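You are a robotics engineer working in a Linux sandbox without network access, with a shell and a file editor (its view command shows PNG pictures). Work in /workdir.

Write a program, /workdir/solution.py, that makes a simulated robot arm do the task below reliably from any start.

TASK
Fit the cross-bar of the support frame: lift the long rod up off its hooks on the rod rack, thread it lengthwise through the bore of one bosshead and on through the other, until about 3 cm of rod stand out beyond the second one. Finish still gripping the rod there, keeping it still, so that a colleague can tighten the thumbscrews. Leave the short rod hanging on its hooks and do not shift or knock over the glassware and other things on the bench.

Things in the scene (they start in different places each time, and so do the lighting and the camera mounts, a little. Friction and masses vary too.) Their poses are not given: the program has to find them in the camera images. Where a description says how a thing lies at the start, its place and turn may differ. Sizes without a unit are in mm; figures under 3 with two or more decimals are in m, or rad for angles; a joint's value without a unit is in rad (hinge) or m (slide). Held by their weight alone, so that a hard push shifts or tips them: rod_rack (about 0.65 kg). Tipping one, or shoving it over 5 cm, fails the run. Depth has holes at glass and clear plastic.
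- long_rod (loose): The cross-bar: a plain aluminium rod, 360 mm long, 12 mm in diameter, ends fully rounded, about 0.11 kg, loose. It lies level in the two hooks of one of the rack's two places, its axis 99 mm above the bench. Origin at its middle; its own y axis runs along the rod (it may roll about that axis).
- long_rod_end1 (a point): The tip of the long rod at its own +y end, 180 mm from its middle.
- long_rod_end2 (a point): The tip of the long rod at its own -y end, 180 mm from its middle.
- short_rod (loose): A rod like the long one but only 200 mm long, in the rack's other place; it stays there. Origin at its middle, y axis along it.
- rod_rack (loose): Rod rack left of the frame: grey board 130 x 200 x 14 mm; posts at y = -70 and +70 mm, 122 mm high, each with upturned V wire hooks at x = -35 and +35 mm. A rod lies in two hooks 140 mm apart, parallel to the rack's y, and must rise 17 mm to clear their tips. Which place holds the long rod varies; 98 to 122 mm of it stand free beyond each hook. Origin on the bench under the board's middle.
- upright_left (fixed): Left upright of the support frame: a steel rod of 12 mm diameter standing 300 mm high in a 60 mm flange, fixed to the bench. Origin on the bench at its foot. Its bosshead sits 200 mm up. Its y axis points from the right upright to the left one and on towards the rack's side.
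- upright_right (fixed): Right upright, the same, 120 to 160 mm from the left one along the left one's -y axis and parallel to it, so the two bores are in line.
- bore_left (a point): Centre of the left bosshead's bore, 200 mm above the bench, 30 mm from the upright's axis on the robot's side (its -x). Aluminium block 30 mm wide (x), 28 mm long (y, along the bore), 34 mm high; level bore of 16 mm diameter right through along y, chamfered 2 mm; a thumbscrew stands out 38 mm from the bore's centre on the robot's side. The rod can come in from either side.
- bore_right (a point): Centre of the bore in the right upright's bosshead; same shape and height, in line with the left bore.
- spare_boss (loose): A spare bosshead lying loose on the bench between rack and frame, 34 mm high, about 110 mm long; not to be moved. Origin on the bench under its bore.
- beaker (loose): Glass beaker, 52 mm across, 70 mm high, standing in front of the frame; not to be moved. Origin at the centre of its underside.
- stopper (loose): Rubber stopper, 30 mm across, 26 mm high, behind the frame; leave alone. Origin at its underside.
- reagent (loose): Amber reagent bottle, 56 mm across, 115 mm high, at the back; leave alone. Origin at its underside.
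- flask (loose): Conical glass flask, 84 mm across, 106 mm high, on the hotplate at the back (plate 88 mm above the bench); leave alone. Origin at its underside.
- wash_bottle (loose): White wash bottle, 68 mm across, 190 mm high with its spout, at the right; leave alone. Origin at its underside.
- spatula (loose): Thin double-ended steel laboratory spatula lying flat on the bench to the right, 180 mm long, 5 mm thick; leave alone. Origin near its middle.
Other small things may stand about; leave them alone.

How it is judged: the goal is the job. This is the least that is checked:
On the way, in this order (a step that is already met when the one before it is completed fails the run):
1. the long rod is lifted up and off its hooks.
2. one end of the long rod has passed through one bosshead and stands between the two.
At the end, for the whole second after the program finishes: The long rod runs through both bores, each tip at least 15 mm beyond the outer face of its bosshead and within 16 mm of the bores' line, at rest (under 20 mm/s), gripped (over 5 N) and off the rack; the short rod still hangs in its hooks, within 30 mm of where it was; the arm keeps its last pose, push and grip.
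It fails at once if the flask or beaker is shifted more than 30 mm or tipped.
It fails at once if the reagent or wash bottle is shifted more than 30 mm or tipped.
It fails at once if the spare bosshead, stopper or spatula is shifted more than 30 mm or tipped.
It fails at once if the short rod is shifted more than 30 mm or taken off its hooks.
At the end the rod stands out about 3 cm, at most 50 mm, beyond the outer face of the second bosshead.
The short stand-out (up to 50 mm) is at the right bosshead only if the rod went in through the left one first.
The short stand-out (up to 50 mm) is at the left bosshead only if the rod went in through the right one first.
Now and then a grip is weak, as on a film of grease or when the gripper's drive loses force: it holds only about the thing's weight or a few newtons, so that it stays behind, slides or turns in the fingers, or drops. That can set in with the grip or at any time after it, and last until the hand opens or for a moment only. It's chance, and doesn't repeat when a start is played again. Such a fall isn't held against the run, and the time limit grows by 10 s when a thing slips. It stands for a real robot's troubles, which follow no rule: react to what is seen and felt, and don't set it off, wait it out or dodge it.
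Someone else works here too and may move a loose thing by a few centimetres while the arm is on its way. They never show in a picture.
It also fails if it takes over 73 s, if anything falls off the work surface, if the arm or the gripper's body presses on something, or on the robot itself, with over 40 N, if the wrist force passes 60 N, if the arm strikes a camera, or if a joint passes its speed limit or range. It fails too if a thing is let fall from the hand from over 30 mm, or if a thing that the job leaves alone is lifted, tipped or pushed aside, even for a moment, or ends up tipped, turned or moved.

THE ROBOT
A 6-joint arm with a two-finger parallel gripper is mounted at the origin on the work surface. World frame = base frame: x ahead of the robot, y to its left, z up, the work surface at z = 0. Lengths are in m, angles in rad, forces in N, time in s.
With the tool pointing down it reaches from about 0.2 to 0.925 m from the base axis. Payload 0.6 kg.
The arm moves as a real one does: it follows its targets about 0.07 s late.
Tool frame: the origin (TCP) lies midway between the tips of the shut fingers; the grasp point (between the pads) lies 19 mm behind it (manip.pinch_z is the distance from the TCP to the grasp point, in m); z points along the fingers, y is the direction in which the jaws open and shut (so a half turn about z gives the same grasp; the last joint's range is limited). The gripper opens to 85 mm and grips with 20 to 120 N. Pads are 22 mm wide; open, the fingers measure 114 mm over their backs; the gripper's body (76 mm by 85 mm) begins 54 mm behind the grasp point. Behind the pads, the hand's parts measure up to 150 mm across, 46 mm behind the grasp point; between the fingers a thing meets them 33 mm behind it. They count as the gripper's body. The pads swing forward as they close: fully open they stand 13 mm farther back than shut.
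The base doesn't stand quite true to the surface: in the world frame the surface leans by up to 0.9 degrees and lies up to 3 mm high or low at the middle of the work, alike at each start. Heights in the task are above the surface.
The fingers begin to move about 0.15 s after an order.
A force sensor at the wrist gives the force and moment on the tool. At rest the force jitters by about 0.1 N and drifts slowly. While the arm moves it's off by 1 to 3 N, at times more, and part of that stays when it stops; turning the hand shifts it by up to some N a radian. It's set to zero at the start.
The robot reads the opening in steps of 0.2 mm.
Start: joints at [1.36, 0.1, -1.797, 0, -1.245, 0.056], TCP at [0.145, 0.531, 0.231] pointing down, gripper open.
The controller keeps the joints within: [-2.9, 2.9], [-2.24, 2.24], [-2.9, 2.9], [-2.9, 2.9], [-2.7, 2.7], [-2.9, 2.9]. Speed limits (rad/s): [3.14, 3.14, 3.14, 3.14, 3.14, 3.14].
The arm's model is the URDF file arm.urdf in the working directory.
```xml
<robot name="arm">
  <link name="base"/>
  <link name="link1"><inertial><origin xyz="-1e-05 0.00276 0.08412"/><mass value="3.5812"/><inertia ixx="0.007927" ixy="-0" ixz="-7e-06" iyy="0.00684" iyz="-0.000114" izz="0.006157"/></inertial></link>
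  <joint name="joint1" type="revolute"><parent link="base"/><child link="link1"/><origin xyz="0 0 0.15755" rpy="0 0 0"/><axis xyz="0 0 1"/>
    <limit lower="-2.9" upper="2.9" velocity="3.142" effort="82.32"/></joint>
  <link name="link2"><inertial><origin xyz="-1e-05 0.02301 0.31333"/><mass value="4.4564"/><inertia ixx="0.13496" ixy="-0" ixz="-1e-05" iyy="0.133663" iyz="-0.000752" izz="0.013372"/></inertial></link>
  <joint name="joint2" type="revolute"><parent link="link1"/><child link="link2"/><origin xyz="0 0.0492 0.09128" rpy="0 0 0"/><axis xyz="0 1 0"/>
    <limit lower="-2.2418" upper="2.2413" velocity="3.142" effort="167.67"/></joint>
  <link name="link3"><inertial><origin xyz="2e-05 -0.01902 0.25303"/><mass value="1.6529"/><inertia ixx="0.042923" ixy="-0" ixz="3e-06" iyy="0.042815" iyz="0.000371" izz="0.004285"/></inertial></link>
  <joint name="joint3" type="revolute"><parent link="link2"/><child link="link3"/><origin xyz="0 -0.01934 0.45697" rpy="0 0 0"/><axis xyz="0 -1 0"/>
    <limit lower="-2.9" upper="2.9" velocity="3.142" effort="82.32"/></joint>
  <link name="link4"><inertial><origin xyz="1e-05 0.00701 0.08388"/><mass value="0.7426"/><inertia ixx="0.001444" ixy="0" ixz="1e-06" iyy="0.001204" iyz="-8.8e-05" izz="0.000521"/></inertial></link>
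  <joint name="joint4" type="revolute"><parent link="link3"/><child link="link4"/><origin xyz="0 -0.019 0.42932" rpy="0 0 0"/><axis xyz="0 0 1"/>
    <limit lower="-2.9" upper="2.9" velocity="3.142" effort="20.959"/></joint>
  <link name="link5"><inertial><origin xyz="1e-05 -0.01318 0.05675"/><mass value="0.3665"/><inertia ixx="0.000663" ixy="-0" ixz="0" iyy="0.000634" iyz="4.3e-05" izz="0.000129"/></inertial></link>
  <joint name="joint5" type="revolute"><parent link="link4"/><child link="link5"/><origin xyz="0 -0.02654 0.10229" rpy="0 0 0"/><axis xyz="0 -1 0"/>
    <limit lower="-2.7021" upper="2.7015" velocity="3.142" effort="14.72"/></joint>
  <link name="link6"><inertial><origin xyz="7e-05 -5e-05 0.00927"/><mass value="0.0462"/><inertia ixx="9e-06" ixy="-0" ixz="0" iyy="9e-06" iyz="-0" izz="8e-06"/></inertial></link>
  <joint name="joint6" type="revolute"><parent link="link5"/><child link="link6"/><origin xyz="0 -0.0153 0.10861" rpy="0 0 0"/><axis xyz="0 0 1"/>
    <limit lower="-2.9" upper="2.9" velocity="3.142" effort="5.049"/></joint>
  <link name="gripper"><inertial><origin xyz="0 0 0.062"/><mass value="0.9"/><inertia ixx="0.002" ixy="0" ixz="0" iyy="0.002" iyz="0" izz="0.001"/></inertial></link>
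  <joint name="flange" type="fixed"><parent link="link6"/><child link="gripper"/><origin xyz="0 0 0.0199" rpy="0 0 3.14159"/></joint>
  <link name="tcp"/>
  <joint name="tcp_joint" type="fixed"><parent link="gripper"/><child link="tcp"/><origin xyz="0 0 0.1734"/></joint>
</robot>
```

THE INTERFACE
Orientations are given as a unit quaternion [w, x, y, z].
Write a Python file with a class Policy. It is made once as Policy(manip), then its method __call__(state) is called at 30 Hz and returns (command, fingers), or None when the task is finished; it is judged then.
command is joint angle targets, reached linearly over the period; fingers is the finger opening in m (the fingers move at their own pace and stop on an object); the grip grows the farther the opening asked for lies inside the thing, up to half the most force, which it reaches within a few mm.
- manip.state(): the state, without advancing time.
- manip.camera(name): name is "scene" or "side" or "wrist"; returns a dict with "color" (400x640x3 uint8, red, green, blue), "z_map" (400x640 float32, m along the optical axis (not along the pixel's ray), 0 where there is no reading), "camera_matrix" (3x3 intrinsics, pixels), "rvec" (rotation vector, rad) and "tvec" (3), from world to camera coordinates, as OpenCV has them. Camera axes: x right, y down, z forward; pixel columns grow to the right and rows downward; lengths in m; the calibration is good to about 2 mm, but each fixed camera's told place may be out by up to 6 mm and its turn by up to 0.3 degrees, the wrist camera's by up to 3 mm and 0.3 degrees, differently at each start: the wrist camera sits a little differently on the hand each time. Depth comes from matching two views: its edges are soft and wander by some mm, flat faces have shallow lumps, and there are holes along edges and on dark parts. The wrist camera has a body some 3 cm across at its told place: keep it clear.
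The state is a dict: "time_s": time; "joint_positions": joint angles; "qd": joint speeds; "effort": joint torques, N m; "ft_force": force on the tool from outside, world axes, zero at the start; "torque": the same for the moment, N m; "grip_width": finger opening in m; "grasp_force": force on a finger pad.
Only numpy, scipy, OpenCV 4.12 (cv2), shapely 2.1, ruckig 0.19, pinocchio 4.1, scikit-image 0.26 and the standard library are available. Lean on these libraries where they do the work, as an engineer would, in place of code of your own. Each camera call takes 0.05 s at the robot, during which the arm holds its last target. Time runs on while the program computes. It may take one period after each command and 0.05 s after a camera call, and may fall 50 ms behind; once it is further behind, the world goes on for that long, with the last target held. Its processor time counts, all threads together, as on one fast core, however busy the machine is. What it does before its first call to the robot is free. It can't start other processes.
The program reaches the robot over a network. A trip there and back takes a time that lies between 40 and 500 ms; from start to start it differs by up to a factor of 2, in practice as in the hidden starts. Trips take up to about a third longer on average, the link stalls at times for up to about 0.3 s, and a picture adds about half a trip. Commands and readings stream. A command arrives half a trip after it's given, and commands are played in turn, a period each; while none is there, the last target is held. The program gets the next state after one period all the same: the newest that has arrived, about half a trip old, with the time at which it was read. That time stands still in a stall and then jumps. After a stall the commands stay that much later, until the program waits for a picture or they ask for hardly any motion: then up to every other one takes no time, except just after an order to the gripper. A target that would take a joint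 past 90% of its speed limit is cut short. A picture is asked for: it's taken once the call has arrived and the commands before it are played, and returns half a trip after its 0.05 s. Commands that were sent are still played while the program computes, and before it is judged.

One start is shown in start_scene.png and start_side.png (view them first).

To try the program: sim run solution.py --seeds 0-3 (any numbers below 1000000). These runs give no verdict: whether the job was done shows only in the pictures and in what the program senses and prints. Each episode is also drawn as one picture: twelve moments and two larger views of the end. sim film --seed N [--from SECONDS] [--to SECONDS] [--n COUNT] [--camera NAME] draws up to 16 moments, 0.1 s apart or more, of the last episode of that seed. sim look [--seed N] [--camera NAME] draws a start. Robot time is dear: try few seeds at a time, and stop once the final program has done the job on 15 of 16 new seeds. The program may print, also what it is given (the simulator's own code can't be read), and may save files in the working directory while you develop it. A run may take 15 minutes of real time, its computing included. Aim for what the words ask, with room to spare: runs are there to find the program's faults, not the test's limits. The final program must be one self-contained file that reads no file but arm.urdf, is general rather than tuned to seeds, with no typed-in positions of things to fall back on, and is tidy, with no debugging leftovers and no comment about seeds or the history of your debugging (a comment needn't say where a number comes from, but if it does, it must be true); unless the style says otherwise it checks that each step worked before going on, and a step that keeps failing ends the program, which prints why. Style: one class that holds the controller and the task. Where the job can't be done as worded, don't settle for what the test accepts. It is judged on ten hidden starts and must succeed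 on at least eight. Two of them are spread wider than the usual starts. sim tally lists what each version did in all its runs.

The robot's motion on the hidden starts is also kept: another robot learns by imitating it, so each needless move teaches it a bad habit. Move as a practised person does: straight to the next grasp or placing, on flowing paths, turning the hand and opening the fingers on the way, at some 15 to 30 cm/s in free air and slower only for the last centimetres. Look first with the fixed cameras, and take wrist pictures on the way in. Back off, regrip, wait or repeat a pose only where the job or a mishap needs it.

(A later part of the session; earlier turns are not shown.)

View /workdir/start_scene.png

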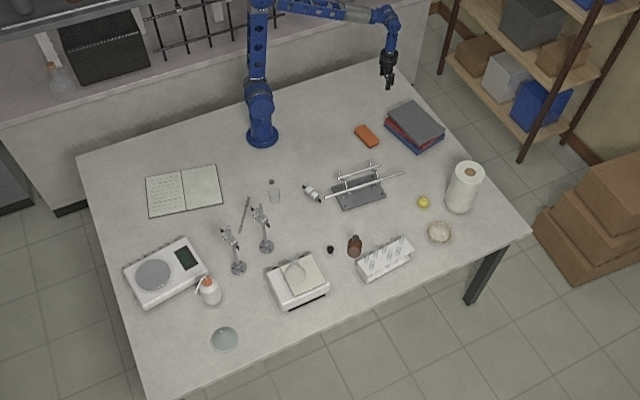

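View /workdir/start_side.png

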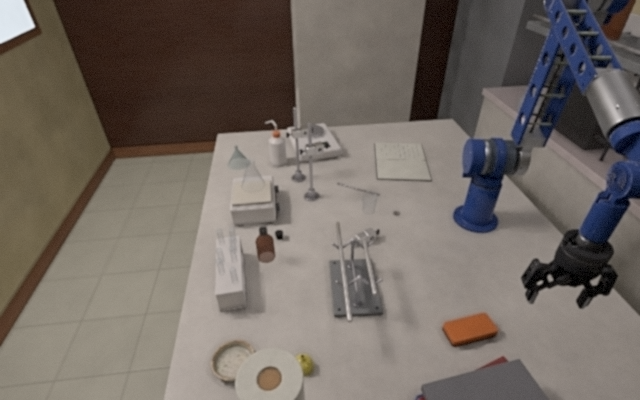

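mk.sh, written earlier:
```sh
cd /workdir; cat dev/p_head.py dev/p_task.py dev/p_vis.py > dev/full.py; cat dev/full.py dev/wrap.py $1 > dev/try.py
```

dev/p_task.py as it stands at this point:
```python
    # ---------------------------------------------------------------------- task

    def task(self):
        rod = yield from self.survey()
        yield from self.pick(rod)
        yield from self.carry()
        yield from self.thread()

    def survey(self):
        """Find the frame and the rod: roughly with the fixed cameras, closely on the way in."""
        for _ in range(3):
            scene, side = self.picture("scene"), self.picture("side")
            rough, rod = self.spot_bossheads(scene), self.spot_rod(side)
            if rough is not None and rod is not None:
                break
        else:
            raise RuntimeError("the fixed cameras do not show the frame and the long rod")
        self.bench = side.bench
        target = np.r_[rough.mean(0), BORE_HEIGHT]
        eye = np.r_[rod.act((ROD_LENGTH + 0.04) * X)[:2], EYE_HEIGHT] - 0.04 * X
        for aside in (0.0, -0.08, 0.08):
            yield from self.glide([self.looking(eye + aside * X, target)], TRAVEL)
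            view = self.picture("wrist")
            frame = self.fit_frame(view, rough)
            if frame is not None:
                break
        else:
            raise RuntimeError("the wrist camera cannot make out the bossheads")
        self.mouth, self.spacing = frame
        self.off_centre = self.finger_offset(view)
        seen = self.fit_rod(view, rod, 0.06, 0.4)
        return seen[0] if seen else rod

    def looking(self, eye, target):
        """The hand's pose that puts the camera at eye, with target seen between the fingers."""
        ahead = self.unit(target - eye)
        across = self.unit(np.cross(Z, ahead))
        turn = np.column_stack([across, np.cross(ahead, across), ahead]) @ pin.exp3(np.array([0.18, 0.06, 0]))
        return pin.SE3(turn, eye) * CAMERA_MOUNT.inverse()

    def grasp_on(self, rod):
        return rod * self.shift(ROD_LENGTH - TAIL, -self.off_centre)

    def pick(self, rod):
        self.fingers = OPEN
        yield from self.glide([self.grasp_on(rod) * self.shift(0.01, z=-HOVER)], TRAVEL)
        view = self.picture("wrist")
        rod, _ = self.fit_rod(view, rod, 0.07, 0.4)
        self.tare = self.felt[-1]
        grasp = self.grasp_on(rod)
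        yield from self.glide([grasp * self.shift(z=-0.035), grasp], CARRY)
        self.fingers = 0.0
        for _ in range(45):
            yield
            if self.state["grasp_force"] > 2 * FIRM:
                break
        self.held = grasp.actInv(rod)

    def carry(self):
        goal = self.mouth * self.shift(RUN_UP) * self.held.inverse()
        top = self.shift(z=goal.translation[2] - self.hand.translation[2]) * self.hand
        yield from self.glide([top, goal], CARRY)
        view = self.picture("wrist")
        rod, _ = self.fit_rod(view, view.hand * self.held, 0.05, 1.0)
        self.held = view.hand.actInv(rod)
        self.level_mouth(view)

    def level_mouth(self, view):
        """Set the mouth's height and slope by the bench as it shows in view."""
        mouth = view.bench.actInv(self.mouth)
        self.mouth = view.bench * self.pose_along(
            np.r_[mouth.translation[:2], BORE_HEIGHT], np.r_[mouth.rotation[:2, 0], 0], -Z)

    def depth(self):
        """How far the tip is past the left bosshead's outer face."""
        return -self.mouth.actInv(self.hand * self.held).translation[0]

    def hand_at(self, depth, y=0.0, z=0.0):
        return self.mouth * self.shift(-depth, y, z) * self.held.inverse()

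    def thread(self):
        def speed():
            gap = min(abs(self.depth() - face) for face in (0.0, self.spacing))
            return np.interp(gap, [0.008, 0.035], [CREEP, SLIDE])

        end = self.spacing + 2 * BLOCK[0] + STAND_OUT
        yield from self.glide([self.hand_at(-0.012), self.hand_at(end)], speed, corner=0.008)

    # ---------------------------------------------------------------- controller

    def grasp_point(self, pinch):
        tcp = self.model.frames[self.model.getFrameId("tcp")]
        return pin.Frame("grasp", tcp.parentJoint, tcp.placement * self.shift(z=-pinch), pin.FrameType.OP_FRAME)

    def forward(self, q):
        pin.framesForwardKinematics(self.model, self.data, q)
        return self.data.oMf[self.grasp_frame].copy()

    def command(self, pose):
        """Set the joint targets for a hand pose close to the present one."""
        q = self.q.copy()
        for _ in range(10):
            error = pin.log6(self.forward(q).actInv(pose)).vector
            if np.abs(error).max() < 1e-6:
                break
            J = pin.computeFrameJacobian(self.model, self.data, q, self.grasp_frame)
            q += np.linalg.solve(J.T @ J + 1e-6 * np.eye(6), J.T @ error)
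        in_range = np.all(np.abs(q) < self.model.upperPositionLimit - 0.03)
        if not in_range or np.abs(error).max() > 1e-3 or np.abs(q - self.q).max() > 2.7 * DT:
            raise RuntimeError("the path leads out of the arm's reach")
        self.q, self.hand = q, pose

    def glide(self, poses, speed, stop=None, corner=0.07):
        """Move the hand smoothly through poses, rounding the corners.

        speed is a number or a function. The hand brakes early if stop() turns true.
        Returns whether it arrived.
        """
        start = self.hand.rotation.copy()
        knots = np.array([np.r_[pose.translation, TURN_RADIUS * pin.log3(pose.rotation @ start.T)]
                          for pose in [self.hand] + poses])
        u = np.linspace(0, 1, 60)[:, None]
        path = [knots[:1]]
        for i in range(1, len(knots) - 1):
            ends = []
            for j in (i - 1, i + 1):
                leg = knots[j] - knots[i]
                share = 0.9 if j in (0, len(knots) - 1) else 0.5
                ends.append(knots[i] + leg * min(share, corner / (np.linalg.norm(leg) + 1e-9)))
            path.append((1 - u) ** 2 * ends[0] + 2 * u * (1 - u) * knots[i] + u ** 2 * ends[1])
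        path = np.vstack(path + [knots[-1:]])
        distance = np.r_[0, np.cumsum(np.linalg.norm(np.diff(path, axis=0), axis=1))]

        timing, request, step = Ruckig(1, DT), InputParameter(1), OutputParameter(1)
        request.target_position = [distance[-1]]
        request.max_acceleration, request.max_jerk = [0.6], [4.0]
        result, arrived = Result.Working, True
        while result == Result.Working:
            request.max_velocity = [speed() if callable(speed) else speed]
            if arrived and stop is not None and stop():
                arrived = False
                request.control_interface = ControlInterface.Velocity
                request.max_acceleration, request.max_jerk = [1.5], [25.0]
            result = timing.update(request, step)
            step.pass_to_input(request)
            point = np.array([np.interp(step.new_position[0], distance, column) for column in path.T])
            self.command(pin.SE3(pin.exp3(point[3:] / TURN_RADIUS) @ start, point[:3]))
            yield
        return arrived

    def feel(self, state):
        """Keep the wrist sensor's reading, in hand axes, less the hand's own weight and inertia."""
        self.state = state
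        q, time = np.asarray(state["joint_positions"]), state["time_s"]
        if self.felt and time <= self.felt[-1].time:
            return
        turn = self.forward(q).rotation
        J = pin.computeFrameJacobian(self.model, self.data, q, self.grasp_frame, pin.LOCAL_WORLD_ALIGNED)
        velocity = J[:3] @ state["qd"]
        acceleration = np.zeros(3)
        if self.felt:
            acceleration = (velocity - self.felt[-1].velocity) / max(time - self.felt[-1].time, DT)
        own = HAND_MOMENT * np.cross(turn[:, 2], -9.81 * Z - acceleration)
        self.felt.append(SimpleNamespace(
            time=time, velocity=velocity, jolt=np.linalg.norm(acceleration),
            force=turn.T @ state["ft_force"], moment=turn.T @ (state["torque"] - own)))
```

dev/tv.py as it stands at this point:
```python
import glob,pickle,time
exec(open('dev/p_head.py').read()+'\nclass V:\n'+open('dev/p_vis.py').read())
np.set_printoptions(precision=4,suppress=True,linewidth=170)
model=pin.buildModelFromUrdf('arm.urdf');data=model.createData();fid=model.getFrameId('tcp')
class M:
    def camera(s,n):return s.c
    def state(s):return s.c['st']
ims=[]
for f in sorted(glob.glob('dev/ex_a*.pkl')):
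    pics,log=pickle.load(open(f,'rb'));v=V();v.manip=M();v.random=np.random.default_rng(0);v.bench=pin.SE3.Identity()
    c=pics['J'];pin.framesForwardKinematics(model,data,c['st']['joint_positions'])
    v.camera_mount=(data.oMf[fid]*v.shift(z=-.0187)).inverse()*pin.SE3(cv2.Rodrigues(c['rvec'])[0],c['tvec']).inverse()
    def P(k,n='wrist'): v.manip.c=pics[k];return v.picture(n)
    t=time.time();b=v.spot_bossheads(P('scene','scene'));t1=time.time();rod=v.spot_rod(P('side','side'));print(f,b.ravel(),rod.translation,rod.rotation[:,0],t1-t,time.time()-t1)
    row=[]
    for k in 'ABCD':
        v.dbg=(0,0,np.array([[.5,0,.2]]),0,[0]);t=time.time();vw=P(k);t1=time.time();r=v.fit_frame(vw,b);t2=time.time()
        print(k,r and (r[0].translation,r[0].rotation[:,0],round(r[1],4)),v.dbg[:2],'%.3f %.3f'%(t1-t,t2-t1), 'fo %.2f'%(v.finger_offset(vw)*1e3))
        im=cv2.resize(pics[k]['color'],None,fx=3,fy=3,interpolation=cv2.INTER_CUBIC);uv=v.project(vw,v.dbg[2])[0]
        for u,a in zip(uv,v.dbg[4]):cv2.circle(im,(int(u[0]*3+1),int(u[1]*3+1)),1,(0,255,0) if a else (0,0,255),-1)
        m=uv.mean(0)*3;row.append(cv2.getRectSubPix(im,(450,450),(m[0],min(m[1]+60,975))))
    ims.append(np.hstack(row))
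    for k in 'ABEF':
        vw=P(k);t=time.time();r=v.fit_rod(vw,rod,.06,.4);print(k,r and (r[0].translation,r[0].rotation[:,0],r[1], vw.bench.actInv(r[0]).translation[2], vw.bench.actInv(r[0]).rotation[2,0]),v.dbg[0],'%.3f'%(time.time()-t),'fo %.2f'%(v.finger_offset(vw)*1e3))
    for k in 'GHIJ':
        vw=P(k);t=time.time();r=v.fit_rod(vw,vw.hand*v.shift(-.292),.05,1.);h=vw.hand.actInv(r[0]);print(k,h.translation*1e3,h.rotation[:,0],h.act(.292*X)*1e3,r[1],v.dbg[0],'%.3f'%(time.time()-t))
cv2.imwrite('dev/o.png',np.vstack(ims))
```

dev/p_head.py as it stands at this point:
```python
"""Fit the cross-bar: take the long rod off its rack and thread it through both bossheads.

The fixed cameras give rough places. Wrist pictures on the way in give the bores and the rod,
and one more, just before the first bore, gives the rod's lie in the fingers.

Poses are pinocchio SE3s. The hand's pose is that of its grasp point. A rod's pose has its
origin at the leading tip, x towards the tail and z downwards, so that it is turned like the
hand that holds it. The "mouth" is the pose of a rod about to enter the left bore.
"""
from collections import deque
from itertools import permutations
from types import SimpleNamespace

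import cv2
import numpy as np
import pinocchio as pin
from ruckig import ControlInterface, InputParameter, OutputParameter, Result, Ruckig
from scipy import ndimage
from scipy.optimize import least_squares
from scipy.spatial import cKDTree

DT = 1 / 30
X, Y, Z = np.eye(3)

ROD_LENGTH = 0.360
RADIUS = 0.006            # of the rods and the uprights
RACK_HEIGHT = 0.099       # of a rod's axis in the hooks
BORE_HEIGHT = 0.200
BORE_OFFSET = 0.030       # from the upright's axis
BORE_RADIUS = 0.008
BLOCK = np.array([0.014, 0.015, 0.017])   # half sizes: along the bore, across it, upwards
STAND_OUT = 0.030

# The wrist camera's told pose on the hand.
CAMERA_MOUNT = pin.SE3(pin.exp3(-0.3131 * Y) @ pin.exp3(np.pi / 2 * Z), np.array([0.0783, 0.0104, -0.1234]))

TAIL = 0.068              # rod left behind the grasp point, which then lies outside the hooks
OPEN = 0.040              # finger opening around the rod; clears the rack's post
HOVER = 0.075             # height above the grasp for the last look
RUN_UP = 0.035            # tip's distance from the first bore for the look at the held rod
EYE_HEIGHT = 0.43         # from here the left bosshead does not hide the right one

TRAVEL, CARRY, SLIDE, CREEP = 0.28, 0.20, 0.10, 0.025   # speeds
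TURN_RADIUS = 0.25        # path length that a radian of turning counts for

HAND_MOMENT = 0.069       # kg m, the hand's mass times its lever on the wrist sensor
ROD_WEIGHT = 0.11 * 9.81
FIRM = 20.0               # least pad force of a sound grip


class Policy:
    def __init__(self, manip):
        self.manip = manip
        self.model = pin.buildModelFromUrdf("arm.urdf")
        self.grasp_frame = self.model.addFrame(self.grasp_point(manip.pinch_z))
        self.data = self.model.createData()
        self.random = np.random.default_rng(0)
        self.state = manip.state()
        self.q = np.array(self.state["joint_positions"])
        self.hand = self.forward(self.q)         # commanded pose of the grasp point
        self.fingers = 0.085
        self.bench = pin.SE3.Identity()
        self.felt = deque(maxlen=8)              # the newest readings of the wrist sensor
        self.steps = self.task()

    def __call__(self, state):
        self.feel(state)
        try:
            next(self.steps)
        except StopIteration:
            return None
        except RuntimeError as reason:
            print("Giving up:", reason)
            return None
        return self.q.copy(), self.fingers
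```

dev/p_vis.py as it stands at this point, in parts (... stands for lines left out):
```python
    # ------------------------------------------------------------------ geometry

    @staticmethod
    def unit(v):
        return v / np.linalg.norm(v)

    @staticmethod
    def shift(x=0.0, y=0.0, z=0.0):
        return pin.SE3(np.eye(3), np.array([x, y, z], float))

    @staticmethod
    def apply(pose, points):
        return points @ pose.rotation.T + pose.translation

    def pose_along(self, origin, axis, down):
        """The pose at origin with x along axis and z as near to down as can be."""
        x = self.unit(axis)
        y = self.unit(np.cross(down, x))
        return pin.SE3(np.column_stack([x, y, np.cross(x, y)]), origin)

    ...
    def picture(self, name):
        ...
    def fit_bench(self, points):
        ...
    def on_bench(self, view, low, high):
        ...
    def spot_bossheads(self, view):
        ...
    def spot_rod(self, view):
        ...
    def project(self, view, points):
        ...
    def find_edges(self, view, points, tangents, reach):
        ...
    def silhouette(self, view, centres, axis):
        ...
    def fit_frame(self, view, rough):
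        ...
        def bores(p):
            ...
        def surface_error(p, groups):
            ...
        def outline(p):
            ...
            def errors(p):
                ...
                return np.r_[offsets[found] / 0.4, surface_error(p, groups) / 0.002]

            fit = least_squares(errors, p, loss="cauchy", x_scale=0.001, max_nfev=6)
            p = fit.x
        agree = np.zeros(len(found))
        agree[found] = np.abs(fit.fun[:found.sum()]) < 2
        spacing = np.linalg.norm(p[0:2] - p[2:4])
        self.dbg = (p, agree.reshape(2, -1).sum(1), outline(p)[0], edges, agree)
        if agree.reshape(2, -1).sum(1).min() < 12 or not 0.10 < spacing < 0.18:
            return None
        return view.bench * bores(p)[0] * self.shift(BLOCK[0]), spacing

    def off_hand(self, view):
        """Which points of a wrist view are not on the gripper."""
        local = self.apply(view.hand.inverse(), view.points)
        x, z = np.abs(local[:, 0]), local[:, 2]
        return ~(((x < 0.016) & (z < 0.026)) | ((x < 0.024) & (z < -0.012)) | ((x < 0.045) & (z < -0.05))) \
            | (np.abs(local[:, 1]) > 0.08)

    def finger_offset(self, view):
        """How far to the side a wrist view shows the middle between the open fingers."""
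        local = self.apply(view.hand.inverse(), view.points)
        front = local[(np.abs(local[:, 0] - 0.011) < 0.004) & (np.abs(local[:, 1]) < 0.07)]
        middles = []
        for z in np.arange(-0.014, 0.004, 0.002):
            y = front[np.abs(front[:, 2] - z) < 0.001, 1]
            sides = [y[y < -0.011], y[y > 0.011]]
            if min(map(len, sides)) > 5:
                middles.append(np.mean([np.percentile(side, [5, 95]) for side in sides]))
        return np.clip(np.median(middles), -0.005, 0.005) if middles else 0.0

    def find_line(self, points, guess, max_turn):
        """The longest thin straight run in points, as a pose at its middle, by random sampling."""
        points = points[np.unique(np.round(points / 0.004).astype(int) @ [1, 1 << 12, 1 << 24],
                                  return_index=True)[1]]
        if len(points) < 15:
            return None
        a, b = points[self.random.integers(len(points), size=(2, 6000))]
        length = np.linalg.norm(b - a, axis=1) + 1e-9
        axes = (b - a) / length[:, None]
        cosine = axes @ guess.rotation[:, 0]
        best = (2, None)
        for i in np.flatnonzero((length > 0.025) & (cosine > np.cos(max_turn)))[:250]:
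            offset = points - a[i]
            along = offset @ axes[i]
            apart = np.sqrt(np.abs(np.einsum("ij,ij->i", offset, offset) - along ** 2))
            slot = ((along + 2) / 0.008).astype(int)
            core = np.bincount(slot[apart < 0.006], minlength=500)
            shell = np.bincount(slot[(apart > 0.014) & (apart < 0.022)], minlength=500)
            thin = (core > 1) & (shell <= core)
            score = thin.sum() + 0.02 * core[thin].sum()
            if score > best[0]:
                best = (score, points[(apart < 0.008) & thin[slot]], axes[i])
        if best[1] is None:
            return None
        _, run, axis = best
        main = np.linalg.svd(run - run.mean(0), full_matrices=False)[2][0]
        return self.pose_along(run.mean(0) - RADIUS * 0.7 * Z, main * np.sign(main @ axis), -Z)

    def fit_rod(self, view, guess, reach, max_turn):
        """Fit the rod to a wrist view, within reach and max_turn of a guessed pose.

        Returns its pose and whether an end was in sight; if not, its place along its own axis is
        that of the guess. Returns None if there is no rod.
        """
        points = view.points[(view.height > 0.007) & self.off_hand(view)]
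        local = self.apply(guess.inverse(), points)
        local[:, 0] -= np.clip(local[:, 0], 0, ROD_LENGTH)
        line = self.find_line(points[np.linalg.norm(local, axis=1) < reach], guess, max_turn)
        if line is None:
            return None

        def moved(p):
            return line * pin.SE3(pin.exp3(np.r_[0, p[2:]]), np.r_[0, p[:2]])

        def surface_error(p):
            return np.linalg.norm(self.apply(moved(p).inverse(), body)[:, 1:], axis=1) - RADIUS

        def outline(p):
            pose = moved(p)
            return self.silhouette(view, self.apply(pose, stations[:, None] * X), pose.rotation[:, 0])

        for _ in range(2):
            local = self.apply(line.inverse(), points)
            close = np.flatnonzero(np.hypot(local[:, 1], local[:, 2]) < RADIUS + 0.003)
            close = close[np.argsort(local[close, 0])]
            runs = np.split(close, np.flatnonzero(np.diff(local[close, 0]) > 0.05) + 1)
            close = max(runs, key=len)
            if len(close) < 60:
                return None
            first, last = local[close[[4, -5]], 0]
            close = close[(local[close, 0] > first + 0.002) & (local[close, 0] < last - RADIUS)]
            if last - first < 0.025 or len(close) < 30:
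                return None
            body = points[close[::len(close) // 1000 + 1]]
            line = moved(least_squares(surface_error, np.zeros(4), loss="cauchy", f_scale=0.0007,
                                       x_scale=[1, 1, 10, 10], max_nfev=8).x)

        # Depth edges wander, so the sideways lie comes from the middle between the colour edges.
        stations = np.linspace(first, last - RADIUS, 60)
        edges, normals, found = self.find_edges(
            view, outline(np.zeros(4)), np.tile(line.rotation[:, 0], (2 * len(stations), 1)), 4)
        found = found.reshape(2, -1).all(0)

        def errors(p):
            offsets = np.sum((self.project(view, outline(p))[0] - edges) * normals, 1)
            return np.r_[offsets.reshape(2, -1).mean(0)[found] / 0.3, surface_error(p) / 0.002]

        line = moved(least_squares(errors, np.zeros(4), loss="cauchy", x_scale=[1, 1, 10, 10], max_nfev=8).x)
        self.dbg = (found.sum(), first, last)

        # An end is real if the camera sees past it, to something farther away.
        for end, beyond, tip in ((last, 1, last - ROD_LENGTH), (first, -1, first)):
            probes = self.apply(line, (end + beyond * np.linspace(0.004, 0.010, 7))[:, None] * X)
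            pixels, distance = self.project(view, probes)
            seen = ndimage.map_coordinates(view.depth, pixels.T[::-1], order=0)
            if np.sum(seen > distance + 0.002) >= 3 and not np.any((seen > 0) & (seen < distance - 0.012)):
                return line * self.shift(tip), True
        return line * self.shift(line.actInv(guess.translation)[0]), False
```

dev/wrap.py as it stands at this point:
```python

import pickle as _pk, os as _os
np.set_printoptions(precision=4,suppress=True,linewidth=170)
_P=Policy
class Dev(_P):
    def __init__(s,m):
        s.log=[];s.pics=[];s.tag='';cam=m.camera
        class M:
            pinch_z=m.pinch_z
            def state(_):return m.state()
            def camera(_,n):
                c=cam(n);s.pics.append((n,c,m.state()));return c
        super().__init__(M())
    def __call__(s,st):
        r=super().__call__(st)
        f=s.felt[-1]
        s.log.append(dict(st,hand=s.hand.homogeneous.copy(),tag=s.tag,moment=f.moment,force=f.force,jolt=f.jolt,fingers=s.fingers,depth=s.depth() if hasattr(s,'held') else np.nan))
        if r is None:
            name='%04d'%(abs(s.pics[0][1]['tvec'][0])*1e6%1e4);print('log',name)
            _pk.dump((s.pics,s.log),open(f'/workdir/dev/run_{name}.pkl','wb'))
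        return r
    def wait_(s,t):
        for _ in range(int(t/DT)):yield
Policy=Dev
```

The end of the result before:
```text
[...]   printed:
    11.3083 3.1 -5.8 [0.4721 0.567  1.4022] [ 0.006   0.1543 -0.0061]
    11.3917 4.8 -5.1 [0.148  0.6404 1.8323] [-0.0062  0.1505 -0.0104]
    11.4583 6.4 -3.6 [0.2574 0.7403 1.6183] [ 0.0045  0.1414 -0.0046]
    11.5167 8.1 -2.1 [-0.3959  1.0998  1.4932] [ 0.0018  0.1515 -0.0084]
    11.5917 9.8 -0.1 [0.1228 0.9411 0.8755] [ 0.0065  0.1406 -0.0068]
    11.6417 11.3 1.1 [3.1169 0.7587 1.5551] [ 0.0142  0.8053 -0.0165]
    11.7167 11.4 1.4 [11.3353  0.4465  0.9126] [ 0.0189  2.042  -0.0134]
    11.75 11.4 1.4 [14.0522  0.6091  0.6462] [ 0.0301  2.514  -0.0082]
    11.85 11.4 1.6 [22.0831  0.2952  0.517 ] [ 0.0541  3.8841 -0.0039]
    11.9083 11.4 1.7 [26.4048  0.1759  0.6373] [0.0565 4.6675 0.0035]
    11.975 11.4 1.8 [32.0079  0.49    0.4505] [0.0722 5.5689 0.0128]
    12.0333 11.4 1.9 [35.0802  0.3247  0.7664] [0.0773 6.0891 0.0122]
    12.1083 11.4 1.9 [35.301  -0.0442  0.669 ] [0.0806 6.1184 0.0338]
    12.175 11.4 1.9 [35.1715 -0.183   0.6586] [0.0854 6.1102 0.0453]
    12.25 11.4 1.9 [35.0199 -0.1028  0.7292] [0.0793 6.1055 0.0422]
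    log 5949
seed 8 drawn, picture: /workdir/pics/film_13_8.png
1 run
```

```bash
cd /workdir; python - <<'E'
s=open('dev/p_task.py').read()
ctl=s[s.index("    # ---------------------------------------------------------------- controller"):]
ctl=ctl.replace("""        turn = self.forward(q).rotation
""","""        hand = self.forward(q)
        turn = hand.rotation
""").replace("time=time, velocity=velocity, jolt=np.linalg.norm(acceleration),\n            force=turn.T @ state[\"ft_force\"], moment=turn.T @ (state[\"torque\"] - own)))",
"time=time, hand=hand, velocity=velocity, grip=state[\"grasp_force\"],\n            moment=turn.T @ (state[\"torque\"] - own)))")
ctl+='''    def newest(self, count):
        return list(self.felt)[-count:]

    def wait_until(self, condition, seconds):
        """Hold still until condition() is true. Returns whether it came true in time."""
        for _ in range(round(seconds / DT)):
            if condition():
                return True
            yield
        return False

    def pitch_load(self, reading):
        """The moment that pulls the rod's tip down, or that pushes the rod back."""
        return reading.moment[1] - self.tare

    def borne(self, reading):
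        """Whether the hand bears the overhang of the rod, as only a firm grip can."""
        middle = reading.hand.rotation @ self.held.act(ROD_LENGTH / 2 * X)
        return self.pitch_load(reading) > 0.45 * ROD_WEIGHT * np.hypot(middle[0], middle[1])

    def slipping(self):
        recent = self.newest(3)
        if all(reading.grip < FIRM for reading in recent):
            return True
        lifted = recent[0].hand.translation[2] > self.picked.translation[2] + 0.012
        return lifted and not any(map(self.borne, recent))

    def bumped(self):
        return all(np.abs(reading.moment).max() > BUMP for reading in self.newest(2))

'''
task='''    # ---------------------------------------------------------------------- task

    def task(self):
        rod = yield from self.survey()
        yield from self.hover_over(rod)
        for _ in range(5):
            if (yield from self.pick(rod)):
                if (yield from self.thread()):
                    print(f"The rod stands out {1000 * self.stand_out():.0f} mm beyond the second bosshead.")
                    return
                yield from self.set_down()
            print("Taking a new grip.")
            rod = self.hand * self.held
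            self.fingers = OPEN
            yield from self.wait_until(lambda: self.state["grip_width"] > OPEN - 0.005, 2.0)
        raise RuntimeError("no grip on the rod lasted until it was through both bores")

    def survey(self):
        """Find the frame and the rod: roughly with the fixed cameras, closely on the way in."""
        for _ in range(3):
            scene, side = self.picture("scene"), self.picture("side")
            rough, rod = self.spot_bossheads(scene), self.spot_rod(side)
            if rough is not None and rod is not None:
                break
        else:
            raise RuntimeError("the fixed cameras do not show the frame and the long rod")
        self.bench = side.bench
        target = np.r_[rough.mean(0), BORE_HEIGHT]
        eye = np.r_[rod.act((ROD_LENGTH + 0.05) * X)[:2], EYE_HEIGHT] - 0.04 * X
        for aside in (0.0, -0.08, 0.08):
            yield from self.glide([self.looking(eye + aside * X, target)], TRAVEL)
            view = self.picture("wrist")
            frame = self.fit_frame(view, rough)
            if frame is not None:
                break
        else:
            raise RuntimeError("the wrist camera cannot make out the bossheads")
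        self.mouth, self.spacing = frame
        self.bench, self.overviews = view.bench, (side, view)
        self.camera_error = self.finger_offset(view)
        seen = self.fit_rod(view, rod, self.within(view, rod, [-0.05, -0.06, -0.03], [0.2, 0.06, 0.03]), 0.4)
        return seen.pose if seen else rod

    def looking(self, eye, target):
        """The hand's pose that puts the camera at eye, with target seen between the fingers."""
        ahead = self.unit(target - eye)
        across = self.unit(np.cross(Z, ahead))
        turn = np.column_stack([across, np.cross(ahead, across), ahead])
        return pin.SE3(turn @ pin.exp3(np.array([0.18, 0.06, 0])), eye) * CAMERA_MOUNT.inverse()

    def grasp_on(self, rod):
        """The hand's pose for gripping the rod's tail with the fingertips clear of the bench."""
        grasp = rod * self.shift(*((ROD_LENGTH - TAIL) * X - self.camera_error))
        tips = grasp.act(self.manip.pinch_z * Z + self.camera_error)
        return grasp * self.shift(z=min(0.0, self.bench.actInv(tips)[2] - 0.0015))

    def hover_over(self, rod):
        self.fingers = OPEN
        yield from self.glide([self.grasp_on(rod) * self.shift(0.01, z=-HOVER)], TRAVEL)

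    def locate_tail(self, rod):
        """Find the rod's tail with the wrist camera, near a guess or else from higher up."""
        for _ in range(4):
            view = self.picture("wrist")
            self.bench = view.bench
            near = self.within(view, rod, [0.26, -0.07, -0.05], [0.45, 0.07, 0.08])
            seen = self.fit_rod(view, rod, near, 0.5)
            if seen and seen.ended:
                return seen.pose
            if seen:
                rod = seen.pose * self.shift(0.02)
                yield from self.glide([self.risen(), self.grasp_on(rod) * self.shift(z=-HOVER)], CARRY)
            else:
                rod = yield from self.search(rod)
                yield from self.hover_over(rod)
        raise RuntimeError("cannot see the end of the long rod")

    def risen(self):
        """The hand's pose drawn back along the fingers, if it is low."""
        return self.hand * self.shift(z=-np.clip(0.28 - self.hand.translation[2], 0.0, HOVER))

    def search(self, rod):
        """Look from above for a rod that is not where it was."""
        print("Looking for the rod.")
        axis = self.mouth.rotation[:, 0]
        for aside in (0.0, -0.15, 0.15):
            over = np.r_[rod.act(ROD_LENGTH / 2 * X)[:2], 0.38] + 0.06 * axis + aside * X
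            yield from self.glide([self.risen(), self.pose_along(over, axis, -Z)], TRAVEL)
            view = self.picture("wrist")
            seen = self.fit_rod(view, self.pose_along(rod.translation, axis, -Z), view.height < 0.22, 1.3)
            if seen and seen.length > 0.22:
                return seen.pose
        raise RuntimeError("cannot find the long rod")

    def pick(self, rod):
        """Grip the rod by its tail. Returns whether the grip is firm."""
        rod = yield from self.locate_tail(rod)
        self.tare = self.felt[-1].moment[1]
        grasp = self.grasp_on(rod)
        above = -grasp.actInv(self.hand).translation[2]
        path = [grasp * self.shift(z=-above / 2), grasp] if above > 0.03 else [grasp]
        for _ in self.glide(path, CARRY, stop=lambda: np.linalg.norm(self.state["ft_force"]) > 10):
            if np.linalg.norm(self.hand.translation - grasp.translation) < 0.002:
                self.fingers = 0.0
            yield
        self.picked, self.held = self.hand, self.hand.actInv(rod)
        if self.fingers > 0:
            print("The fingers met something on the way down.")
            yield from self.glide([self.risen()], CARRY)
            return False
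        if self.rack is None:
            self.rack = rod
        yield from self.wait_until(lambda: self.state["grip_width"] < 2 * RADIUS + 0.001, 2.0)
        return (yield from self.wait_until(lambda: self.state["grasp_force"] > FIRM, 0.4)) and self.holding()

    def holding(self):
        return self.state["grip_width"] > RADIUS

    def check_grip(self):
        """Measure how the rod lies in the fingers. Returns the fit, or None if it is not seen there."""
        view = self.picture("wrist")
        near = self.within(view, view.hand, [0.0, -0.013, -0.09], [0.12, 0.013, 0.06])
        seen = self.fit_rod(view, view.hand * self.held, near, 1.2) if self.holding() else None
        if seen:
            self.held = view.hand.actInv(seen.pose)
            # The rod is levelled by the bench in the same picture, so the camera's error cancels.
            self.bench, mouth = view.bench, view.bench.actInv(self.mouth)
            self.mouth = view.bench * self.pose_along(
                np.r_[mouth.translation[:2], BORE_HEIGHT], np.r_[mouth.rotation[:2, 0], 0], -Z)
        return seen

    def tip(self, hand=None):
        """The rod's tip in the mouth's axes, for the commanded hand or another pose of it."""
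        return self.mouth.actInv((self.hand if hand is None else hand) * self.held).translation

    def depth(self):
        """How far the tip is past the left bosshead's outer face."""
        return -self.tip()[0]

    def stand_out(self):
        return self.depth() - self.spacing - 2 * BLOCK[0]

    def entered(self):
        """Whether the rod runs into the left bore."""
        rod = self.mouth.actInv(self.hand * self.held)
        crossing = rod.act(self.depth() / rod.rotation[0, 0] * X)
        return self.depth() > RADIUS and np.linalg.norm(crossing) < 0.015

    def carry(self):
        """Lift the rod and bring its tip before the left bore. Returns whether the grip lasted."""
        for _ in range(4):
            goal = self.mouth * self.shift(RUN_UP) * self.held.inverse()
            if np.linalg.norm(pin.log6(goal.actInv(self.hand)).vector * [1, 1, 1, 0.2, 0.2, 0.2]) < 0.02:
                return True
            yield from self.glide(self.lifting(goal) + [goal], CARRY,
                                  stop=lambda: self.slipping() or self.bumped())
            seen = self.check_grip()
            if not (seen and seen.ended and (yield from self.still_firm())):
                return False
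        return False

    def lifting(self, goal):
        """Poses that raise the rod, level, to the bores' height without its tip meeting the frame."""
        rod = self.hand * self.held
        level = self.pose_along(rod.translation, rod.rotation[:, 0] * [1, 1, 0], -Z) * self.held.inverse()
        place = self.hand.translation
        top = pin.SE3(level.rotation, np.r_[place[:2], goal.translation[2]])
        back = 0.02 - self.tip(top)[0]
        if back <= 0:
            return [top]
        clear = pin.SE3(self.hand.rotation, np.r_[place[:2], max(place[2], 0.15)])
        return [clear, self.shift(*(back * self.mouth.rotation[:, 0])) * top]

    def still_firm(self):
        """Whether the grip can carry on. A rod that has sunk onto something is tried by tilting it up."""
        if self.state["grasp_force"] < FIRM or self.held.rotation[0, 0] < 0.7:
            return False
        if (yield from self.wait_until(lambda: self.borne(self.felt[-1]), 0.1)):
            return True
        if self.near_pick():
            return False
        yield from self.glide([self.hand * pin.SE3(pin.exp3(-0.1 * Y), np.zeros(3))], SLIDE)
        return bool(self.check_grip()) and self.borne(self.felt[-1])

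    def near_pick(self):
        return np.linalg.norm((self.hand.translation - self.picked.translation)[:2]) < 0.015

    def thread(self):
        """Take the gripped rod through both bores. Returns False if it needs a new grip."""
        def speed():
            gap = min(abs(self.depth() - face - 0.004) for face in (0.0, self.spacing))
            return np.interp(gap, [0.009, 0.035], [CREEP, SLIDE])

        def stop():
            return self.bumped() or (not supported and self.slipping())

        def hand_at(depth):
            return self.mouth * self.shift(-depth, *aim) * self.held.inverse()

        aims = iter([(0.005, 0), (-0.005, 0), (0, 0.005), (0, -0.005)])
        aim = (0, 0)
        for _ in range(8):
            supported = self.entered()
            if not supported and not (yield from self.carry()):
                return False
            # The fingers stay clear of the left bosshead even if the rod has slid back in them.
            end = min(self.spacing + 2 * BLOCK[0] + STAND_OUT, -self.held.translation[0] - 0.045)
            start = self.depth() if supported else -0.012
            arrived = yield from self.glide([hand_at(start), hand_at(end)], speed, stop, corner=0.008)
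            blocked = not arrived and self.bumped()
            if blocked:
                print("The tip is blocked; drawing back.")
                yield from self.glide([hand_at(self.depth() - 0.03)], SLIDE)
                aim = next(aims, None)
                if aim is None:
                    raise RuntimeError("the tip keeps missing the bore")
            seen = self.check_grip()
            if not (seen and seen.ended):
                return False
            if not self.entered():
                if not (yield from self.still_firm()):
                    return False
            elif arrived:
                return abs(self.stand_out() - STAND_OUT) < 0.005 and self.state["grasp_force"] > FIRM
        raise RuntimeError("the rod does not go through the bores")

    # ------------------------------------------------------------ after a slip

    def set_down(self):
        """Bring a badly held rod to rest, so that the fingers can open without dropping it."""
        if not self.holding():
            return
        rod = self.hand * self.held
        if self.entered():
            if self.depth() < self.spacing + 0.01:
                # In one bore only: tilt it down until it wedges there by its own weight.
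                bore = self.mouth * self.shift(-BLOCK[0])
                wedged = bore * pin.SE3(pin.exp3(-0.15 * Y), np.zeros(3)) * self.shift(BLOCK[0] - self.depth())
                yield from self.glide([wedged * self.held.inverse()], SLIDE, self.bumped)
            return
        goal = self.picked if self.near_pick() else self.back_on_rack(rod)
        if goal is None:
            path = self.down_to_bench(rod)
            self.held = self.shift(self.held.translation[0] / self.held.rotation[0, 0], z=0.01)
        else:
            over = np.r_[goal.translation[:2], self.hand.translation[2]]
            path = [pin.SE3(goal.rotation, over), goal]
            self.held = self.shift(self.held.translation[0] / self.held.rotation[0, 0])
        yield from self.glide(path, SLIDE, corner=0.03)

    def back_on_rack(self, rod):
        """The hand's pose that lays the tail in its hook again, or None if the tip is down beside the rack."""
        on_rack = self.rack.actInv(rod)
        far, near = (ROD_LENGTH / 2 + side * HOOK_SPAN / 2 for side in (-1, 1))
        along = (far - on_rack.translation[0]) / on_rack.rotation[0, 0]
        rest = on_rack.act(along * X)
        if on_rack.translation[2] < -0.03:
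            rest = far * X
        elif not (0 < along < ROD_LENGTH - TAIL and abs(rest[1]) < 0.1 and -0.04 < rest[2] < 0.015):
            return None
        laid = self.pose_along(near * X, near * X - rest * [1, 1, 0], Z) * self.shift(-near)
        return self.grasp_on(self.rack * laid)

    def down_to_bench(self, rod):
        """Hand poses that swing the dangling rod to a free strip of bench and lay it there."""
        things = cKDTree(self.obstacles())
        hand = self.bench.actInv(self.hand.translation)
        heading = np.arctan2(*self.hand.rotation[1::-1, 0])
        lever = -self.held.translation[0] / self.held.rotation[0, 0]
        low = self.manip.pinch_z + 0.003

        def reach(height):
            return np.sqrt(np.maximum(lever ** 2 - (height - RADIUS) ** 2, 0))

        def direction(angle):
            return np.stack([np.cos(angle), np.sin(angle), 0 * angle], -1)

        # Each plan drags the tip by (dx, dy) and turns about it, and then lowers the hand.
        plans = np.mgrid[-0.16:0.17:0.04, -0.04:0.13:0.04, -1.05:1.06:0.15].reshape(3, -1).T
        tip = np.r_[hand[:2], RADIUS] - reach(hand[2]) * direction(heading)
        cost = np.linalg.norm(plans * [1, 1, 0.15], axis=1) * 0.05
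        stages = [(share, hand[2]) for share in np.linspace(0.2, 1, 5)]
        stages += [(1, height) for height in np.linspace(hand[2], low, 6)[1:]]
        hands = []
        for share, height in stages:
            tips = tip + share * plans * [1, 1, 0]
            axes = direction(heading + share * plans[:, 2])
            grips = tips + reach(height) * axes + (height - RADIUS) * Z
            hands.append((grips, axes))
            shaft = [(tips + (grips - tips) * s / lever, 0.025) for s in np.arange(0, ROD_LENGTH + 0.01, 0.03)]
            body = [(grips + x * axes + z * Z, r) for x, z, r in
                    ((0, 0, 0.045), (0, 0.05, 0.075), (0, 0.11, 0.06), (0.078, 0.123, 0.035))]
            for centres, radius in shaft + body:
                cost += radius - np.minimum(things.query(centres, distance_upper_bound=radius)[0], radius)
        cost += np.abs(np.hypot(grips[:, 0], grips[:, 1]) - 0.53) > 0.25
        best = cost.argmin()
        return [self.bench * self.pose_along(grips[best], axes[best], -Z) for grips, axes in hands[2::2] + hands[-1:]]

    def obstacles(self):
        """Points, in bench axes, on the things seen at the start, the long rod excepted."""
        found = []
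        for view in self.overviews:
            own = self.within(view, self.rack, [-0.02, -0.015, -0.015], [ROD_LENGTH + 0.02, 0.015, 0.04])
            points = view.points[(view.height > 0.011) & (view.height < 0.3) & ~own]
            found.append(self.apply(view.bench.inverse(), points))
            # Glass gives no depth: it may stand anywhere along the rays through the large holes.
            v, u = np.nonzero(ndimage.binary_erosion(view.depth == 0, np.ones((7, 7))))
            camera = view.bench.actInv(view.camera)
            rays = np.column_stack([u, v, np.ones(len(u))]) @ np.linalg.inv(view.K).T @ camera.rotation.T
            rays = rays[rays[:, 2] < -0.1]
            for height in (0.01, 0.04, 0.07):
                found.append(camera.translation + rays * (height - camera.translation[2]) / rays[:, 2:])
        points = np.vstack(found)
        return self.thinned(points[np.abs(points[:, :2] - [0.5, 0]).max(1) < 0.7], 0.008)

'''
open('dev/p_task.py','w').write(task+ctl)

s=open('dev/p_head.py').read()
s=s.replace("0.28, 0.20, 0.10, 0.025","0.28, 0.20, 0.10, 0.02").replace("EYE_HEIGHT = 0.43 ","EYE_HEIGHT = 0.41 ")
s=s.replace("BORE_HEIGHT = 0.200","HOOK_SPAN = 0.140\nBORE_HEIGHT = 0.200")
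s=s.replace("FIRM = 20.0               # least pad force of a sound grip","FIRM = 20.0               # N, least pad force of a sound grip\nBUMP = 0.7                # N m, wrist moment that means the rod has run into something")
s=s.replace("""        self.steps =""","""        self.tare = 0.0                          # its pitch moment with the hand empty
        self.mouth = self.spacing = None         # the left bore's entrance; the bores' distance
        self.camera_error = np.zeros(3)          # where the wrist camera shows the grasp point
        self.overviews = ()                      # pictures of the whole work area
        self.rack = None                         # the rod's pose in its hooks
        self.picked = None                       # the hand's pose at the latest grip
        self.held = None                         # the rod's pose in the hand
        self.steps =""")
open('dev/p_head.py','w').write(s)

s=open('dev/p_vis.py').read()
s=s.replace('''    def pose_along(''','''    @staticmethod
    def thinned(points, cell):
        keys = np.round(points / cell).astype(np.int64) @ [1, 1 << 16, 1 << 32]
        return points[np.unique(keys, return_index=True)[1]]

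    def pose_along(''',1)
s=s.replace('''        points = points[np.unique(np.round(points / 0.004).astype(int) @ [1, 1 << 12, 1 << 24],
                                  return_index=True)[1]]
''','''        points = self.thinned(points, 0.004)
''')
s=s.replace('''    def off_hand(''','''    def within(self, view, pose, low, high):
        """Which of the view's points lie in a box, given in the axes of pose."""
        local = self.apply(pose.inverse(), view.points)
        return ((local > low) & (local < high)).all(1)

    def off_hand(''')
s=s.replace('''"""How far to the side a wrist view shows the middle between the open fingers."""''','''"""Where, in hand axes, a wrist view of the wide open fingers shows the grasp point."""''')
s=s.replace('''        return np.clip(np.median(middles), -0.005, 0.005) if middles else 0.0
''','''        if not middles:
            return np.zeros(3)
        ends = np.percentile(front[np.abs(front[:, 2]) < 0.02, 2], 97)
        return np.clip([0, np.median(middles), ends - OPEN_FINGER_END], -0.005, 0.005)
''')
s=s.replace('''    def fit_rod(self, view, guess, reach, max_turn):
        """Fit the rod to a wrist view, within reach and max_turn of a guessed pose.

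        Returns its pose and whether an end was in sight; if not, its place along its own axis is
        that of the guess. Returns None if there is no rod.
        """
        points = view.points[(view.height > 0.007) & self.off_hand(view)]
        local = self.apply(guess.inverse(), points)
        local[:, 0] -= np.clip(local[:, 0], 0, ROD_LENGTH)
        line = self.find_line(points[np.linalg.norm(local, axis=1) < reach], guess, max_turn)
''','''    def fit_rod(self, view, guess, where, max_turn):
        """Fit the rod to a wrist view, seeking it among the points where, turned about like guess.

        Returns None, or its pose, the length in sight and whether it ended in sight. If it did not,
        its place along its own axis comes from the guess.
        """
        usable = (view.height > 0.007) & self.off_hand(view)
        points = view.points[usable]
        line = self.find_line(view.points[usable & where], guess, max_turn)
''')
s=s.replace('''                return line * self.shift(tip), True
        return line * self.shift(line.actInv(guess.translation)[0]), False
''','''                return SimpleNamespace(pose=line * self.shift(tip), length=last - first, ended=True)
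        tip = np.clip(line.actInv(guess.translation)[0], last - ROD_LENGTH, first)
        return SimpleNamespace(pose=line * self.shift(tip), length=last - first, ended=False)
''')
s=s.replace("        self.dbg = (found.sum(), first, last)\n","")
s=s.replace("        self.dbg = (p, agree.reshape(2, -1).sum(1), outline(p)[0], edges, agree)\n","")
open('dev/p_vis.py','w').write(s)
s=open('dev/p_head.py').read()
s=s.replace("\nTAIL =","OPEN_FINGER_END = 0.0025  # where depth readings of the wide open fingers end, past the grasp point\n\nTAIL =")
open('dev/p_head.py','w').write(s)

s=open('dev/wrap.py').read()
s=s.replace(",force=f.force,jolt=f.jolt","").replace("if hasattr(s,'held')","if s.held is not None")
s=s.replace("    def wait_(",'''    def check_grip(s):
        r=super().check_grip();h=s.held
        print('  t %.1f grip'%s.state['time_s'],r and r.ended,h.translation*1e3,'pitch %.3f'%h.rotation[2,0],'gf %.0f'%s.state['grasp_force'],'load %.3f'%s.pitch_load(s.felt[-1]),'tip',s.tip()*1e3)
        return r
    def pick(s,rod):
        r=yield from super().pick(rod);n=s.picked*s.held
        print('  t %.1f pick'%s.state['time_s'],r,'moved',rod.actInv(n).act(.29*X)*1e3-[290,0,0],'at',s.picked.translation,'m',s.felt[-1].moment);return r
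    def set_down(s):
        print('  t %.1f set_down'%s.state['time_s'],s.entered(),s.near_pick(),s.hand.translation)
        yield from super().set_down()
        print('  t %.1f down'%s.state['time_s'],s.hand.translation,s.hand.rotation[:,0])
    def wait_(''')
s=s.replace("print('log',name)","g=np.array([l['grasp_force'] for l in s.log]);w=np.array([l['grip_width'] for l in s.log]);print('log',name,'weak samples',((g<20)&(w<.0125)&(w>.006)).sum(),'spacing %.3f'%(s.spacing or 0))")
open('dev/wrap.py','w').write(s)
E
sed -i "s/g('force')/g('ft_force')/" dev/pl.py; rm dev/run_*; sh dev/mk.sh; sim run dev/try.py --seeds 10-17 | grep -v drawn
```

```text
seed 10: ran (16.14 s, 0.28 s of it while the program computed)
  peaks (forces smoothed over 0.04 s; joint_speed as a share of its limit): {'wrist_N': 1.99, 'joint_speed': 0.27}
  printed:
      t 6.4 pick True moved [ 0.2192 -2.167   3.5734] at [0.4722 0.3513 0.0996] m [-0.078  -0.0146 -0.0742]
      t 8.6 grip True [-290.6473   -0.6295    2.5158] pitch -0.014 gf 58 load 0.149 tip [36.3601  2.2672  1.1184]
      t 14.7 grip True [-290.5619   -0.5449    2.4203] pitch -0.014 gf 58 load 0.138 tip [-212.8634    0.0862   -0.7249]
    The rod stands out 30 mm beyond the second bosshead.
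    log 5675 weak samples 0 spacing 0.155
seed 11: ran (16.32 s, 0.33 s of it while the program computed)
  peaks (forces smoothed over 0.04 s; joint_speed as a share of its limit): {'wrist_N': 1.68, 'joint_speed': 0.29}
  printed:
      t 6.7 pick True moved [ 0.0286 -3.2896  5.0921] at [0.5128 0.3993 0.0993] m [-0.0716 -0.0072 -0.0371]
      t 9.0 grip True [-290.4333    0.6092    1.5104] pitch -0.013 gf 58 load 0.128 tip [36.5745  0.7536  0.2233]
      t 14.9 grip True [-290.7252    0.9244    1.62  ] pitch -0.013 gf 58 load 0.129 tip [-181.4713    0.3143   -0.5699]
    The rod stands out 30 mm beyond the second bosshead.
    log 7794 weak samples 1 spacing 0.123
seed 12: ran (19.82 s, 0.45 s of it while the program computed)
  peaks (forces smoothed over 0.04 s; joint_speed as a share of its limit): {'wrist_N': 2.36, 'joint_speed': 0.22}
  printed:
      t 6.2 pick True moved [ 3.7736 -2.3165  1.0286] at [0.3806 0.24   0.1015] m [-0.0211  0.0208 -0.0174]
      t 7.8 grip True [-291.4058   -1.0548    2.236 ] pitch -0.017 gf 58 load 0.138 tip [35.6024  0.2858  5.9535]
      t 9.0 grip True [-278.4599   -1.7556   82.8013] pitch -0.287 gf 59 load 0.121 tip [17.0426 -0.7634 80.6972]
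      t 10.1 grip True [-228.7869    7.7454  182.595 ] pitch -0.600 gf 59 load 0.172 tip [ 53.9226  13.78   109.1382]
      t 11.3 grip True [-278.4218   -1.5529   82.5851] pitch -0.286 gf 59 load 0.254 tip [  55.5804  -14.3525 -109.5544]
      t 12.5 grip True [-278.1352   -1.6472   83.6219] pitch -0.290 gf 59 load 0.196 tip [34.978  -0.0695  1.5612]
      t 18.4 grip True [-277.7017   -1.422    84.6479] pitch -0.293 gf 59 load 0.260 tip [-196.2731    0.2459    0.4553]
    The rod stands out 30 mm beyond the second bosshead.
    log 8842 weak samples 1 spacing 0.138
seed 13: ran (15.84 s, 0.33 s of it while the program computed)
  peaks (forces smoothed over 0.04 s; joint_speed as a share of its limit): {'wrist_N': 2.61, 'joint_speed': 0.22}
  printed:
      t 6.4 pick True moved [ 7.0556 -1.6602  1.3584] at [0.5162 0.3214 0.0995] m [ 0.0417 -0.0363 -0.0092]
      t 8.4 grip True [-291.3818   -0.4914    1.3571] pitch -0.014 gf 58 load 0.150 tip [35.6273 -0.6141  2.5573]
      t 14.4 grip True [-291.5568   -0.2564    0.7091] pitch -0.012 gf 58 load 0.156 tip [-181.1183    0.2369   -0.7359]
    The rod stands out 30 mm beyond the second bosshead.
    log 4407 weak samples 0 spacing 0.123
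seed 14: ran (16.39 s, 0.24 s of it while the program computed)
  peaks (forces smoothed over 0.04 s; joint_speed as a share of its limit): {'wrist_N': 2.66, 'joint_speed': 0.25}
  printed:
      t 6.3 pick True moved [ 2.3161 -1.0587  2.3505] at [0.4802 0.3945 0.1007] m [-0.0924 -0.0315 -0.038 ]
      t 9.0 grip True [-291.2403    0.6585    1.1157] pitch -0.012 gf 58 load 0.131 tip [35.7594  0.8934  1.5022]
      t 14.9 grip True [-291.2238    4.1974    1.6842] pitch -0.014 gf 59 load 0.175 tip [-196.444     3.5392    0.1234]
    The rod stands out 30 mm beyond the second bosshead.
    log 1006 weak samples 0 spacing 0.138
seed 15: ran (16.69 s, 0.28 s of it while the program computed)
  peaks (forces smoothed over 0.04 s; joint_speed as a share of its limit): {'wrist_N': 1.8, 'joint_speed': 0.22}
  printed:
      t 6.5 pick True moved [ 2.3439 -2.0332  0.0876] at [0.4271 0.3283 0.1018] m [-0.1005 -0.0132 -0.0391]
      t 8.9 grip True [-290.9485   -3.972     1.554 ] pitch -0.014 gf 58 load 0.110 tip [36.0648  0.1302  3.9457]
      t 15.2 grip True [-291.1424   -3.7525    1.909 ] pitch -0.015 gf 58 load 0.115 tip [-213.1588    0.2191   -1.1654]
    The rod stands out 30 mm beyond the second bosshead.
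    log 0547 weak samples 0 spacing 0.155
seed 16: ran (16.12 s, 0.27 s of it while the program computed)
  peaks (forces smoothed over 0.04 s; joint_speed as a share of its limit): {'wrist_N': 1.6, 'joint_speed': 0.22}
  printed:
      t 6.5 pick True moved [ 9.6829 -0.8816  2.5125] at [0.5172 0.3723 0.0994] m [-0.0439 -0.0026 -0.0007]
      t 8.5 grip True [-290.8992   -1.2346    0.2691] pitch -0.014 gf 58 load 0.124 tip [36.1132  0.3214  1.7126]
      t 14.7 grip True [-291.1113   -1.3427   -0.5041] pitch -0.012 gf 58 load 0.133 tip [-219.5321   -0.1074   -1.5451]
    The rod stands out 30 mm beyond the second bosshead.
    log 8348 weak samples 0 spacing 0.161
seed 17: ran (18.83 s, 0.36 s of it while the program computed)
  peaks (forces smoothed over 0.04 s; joint_speed as a share of its limit): {'wrist_N': 9.77, 'joint_speed': 0.22}
  printed:
      t 6.6 pick True moved [ 2.4073 -2.7345 -0.3923] at [0.4738 0.3807 0.1018] m [-0.0669 -0.0255 -0.0304]
      t 9.1 grip True [-291.247    -2.4407    1.508 ] pitch -0.012 gf 58 load 0.169 tip [35.7677 -0.9508  4.1375]
    The tip is blocked; drawing back.
      t 14.4 grip True [-291.3682    1.3812    2.1374] pitch -0.013 gf 59 load 0.122 tip [-121.6403    3.8252    0.184 ]
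      t 17.4 grip True [-291.2177   -2.0883    1.7716] pitch -0.013 gf 59 load 0.153 tip [-202.6336    1.5336   -0.4573]
    The rod stands out 30 mm beyond the second bosshead.
    log 8631 weak samples 0 spacing 0.145
8 run
```

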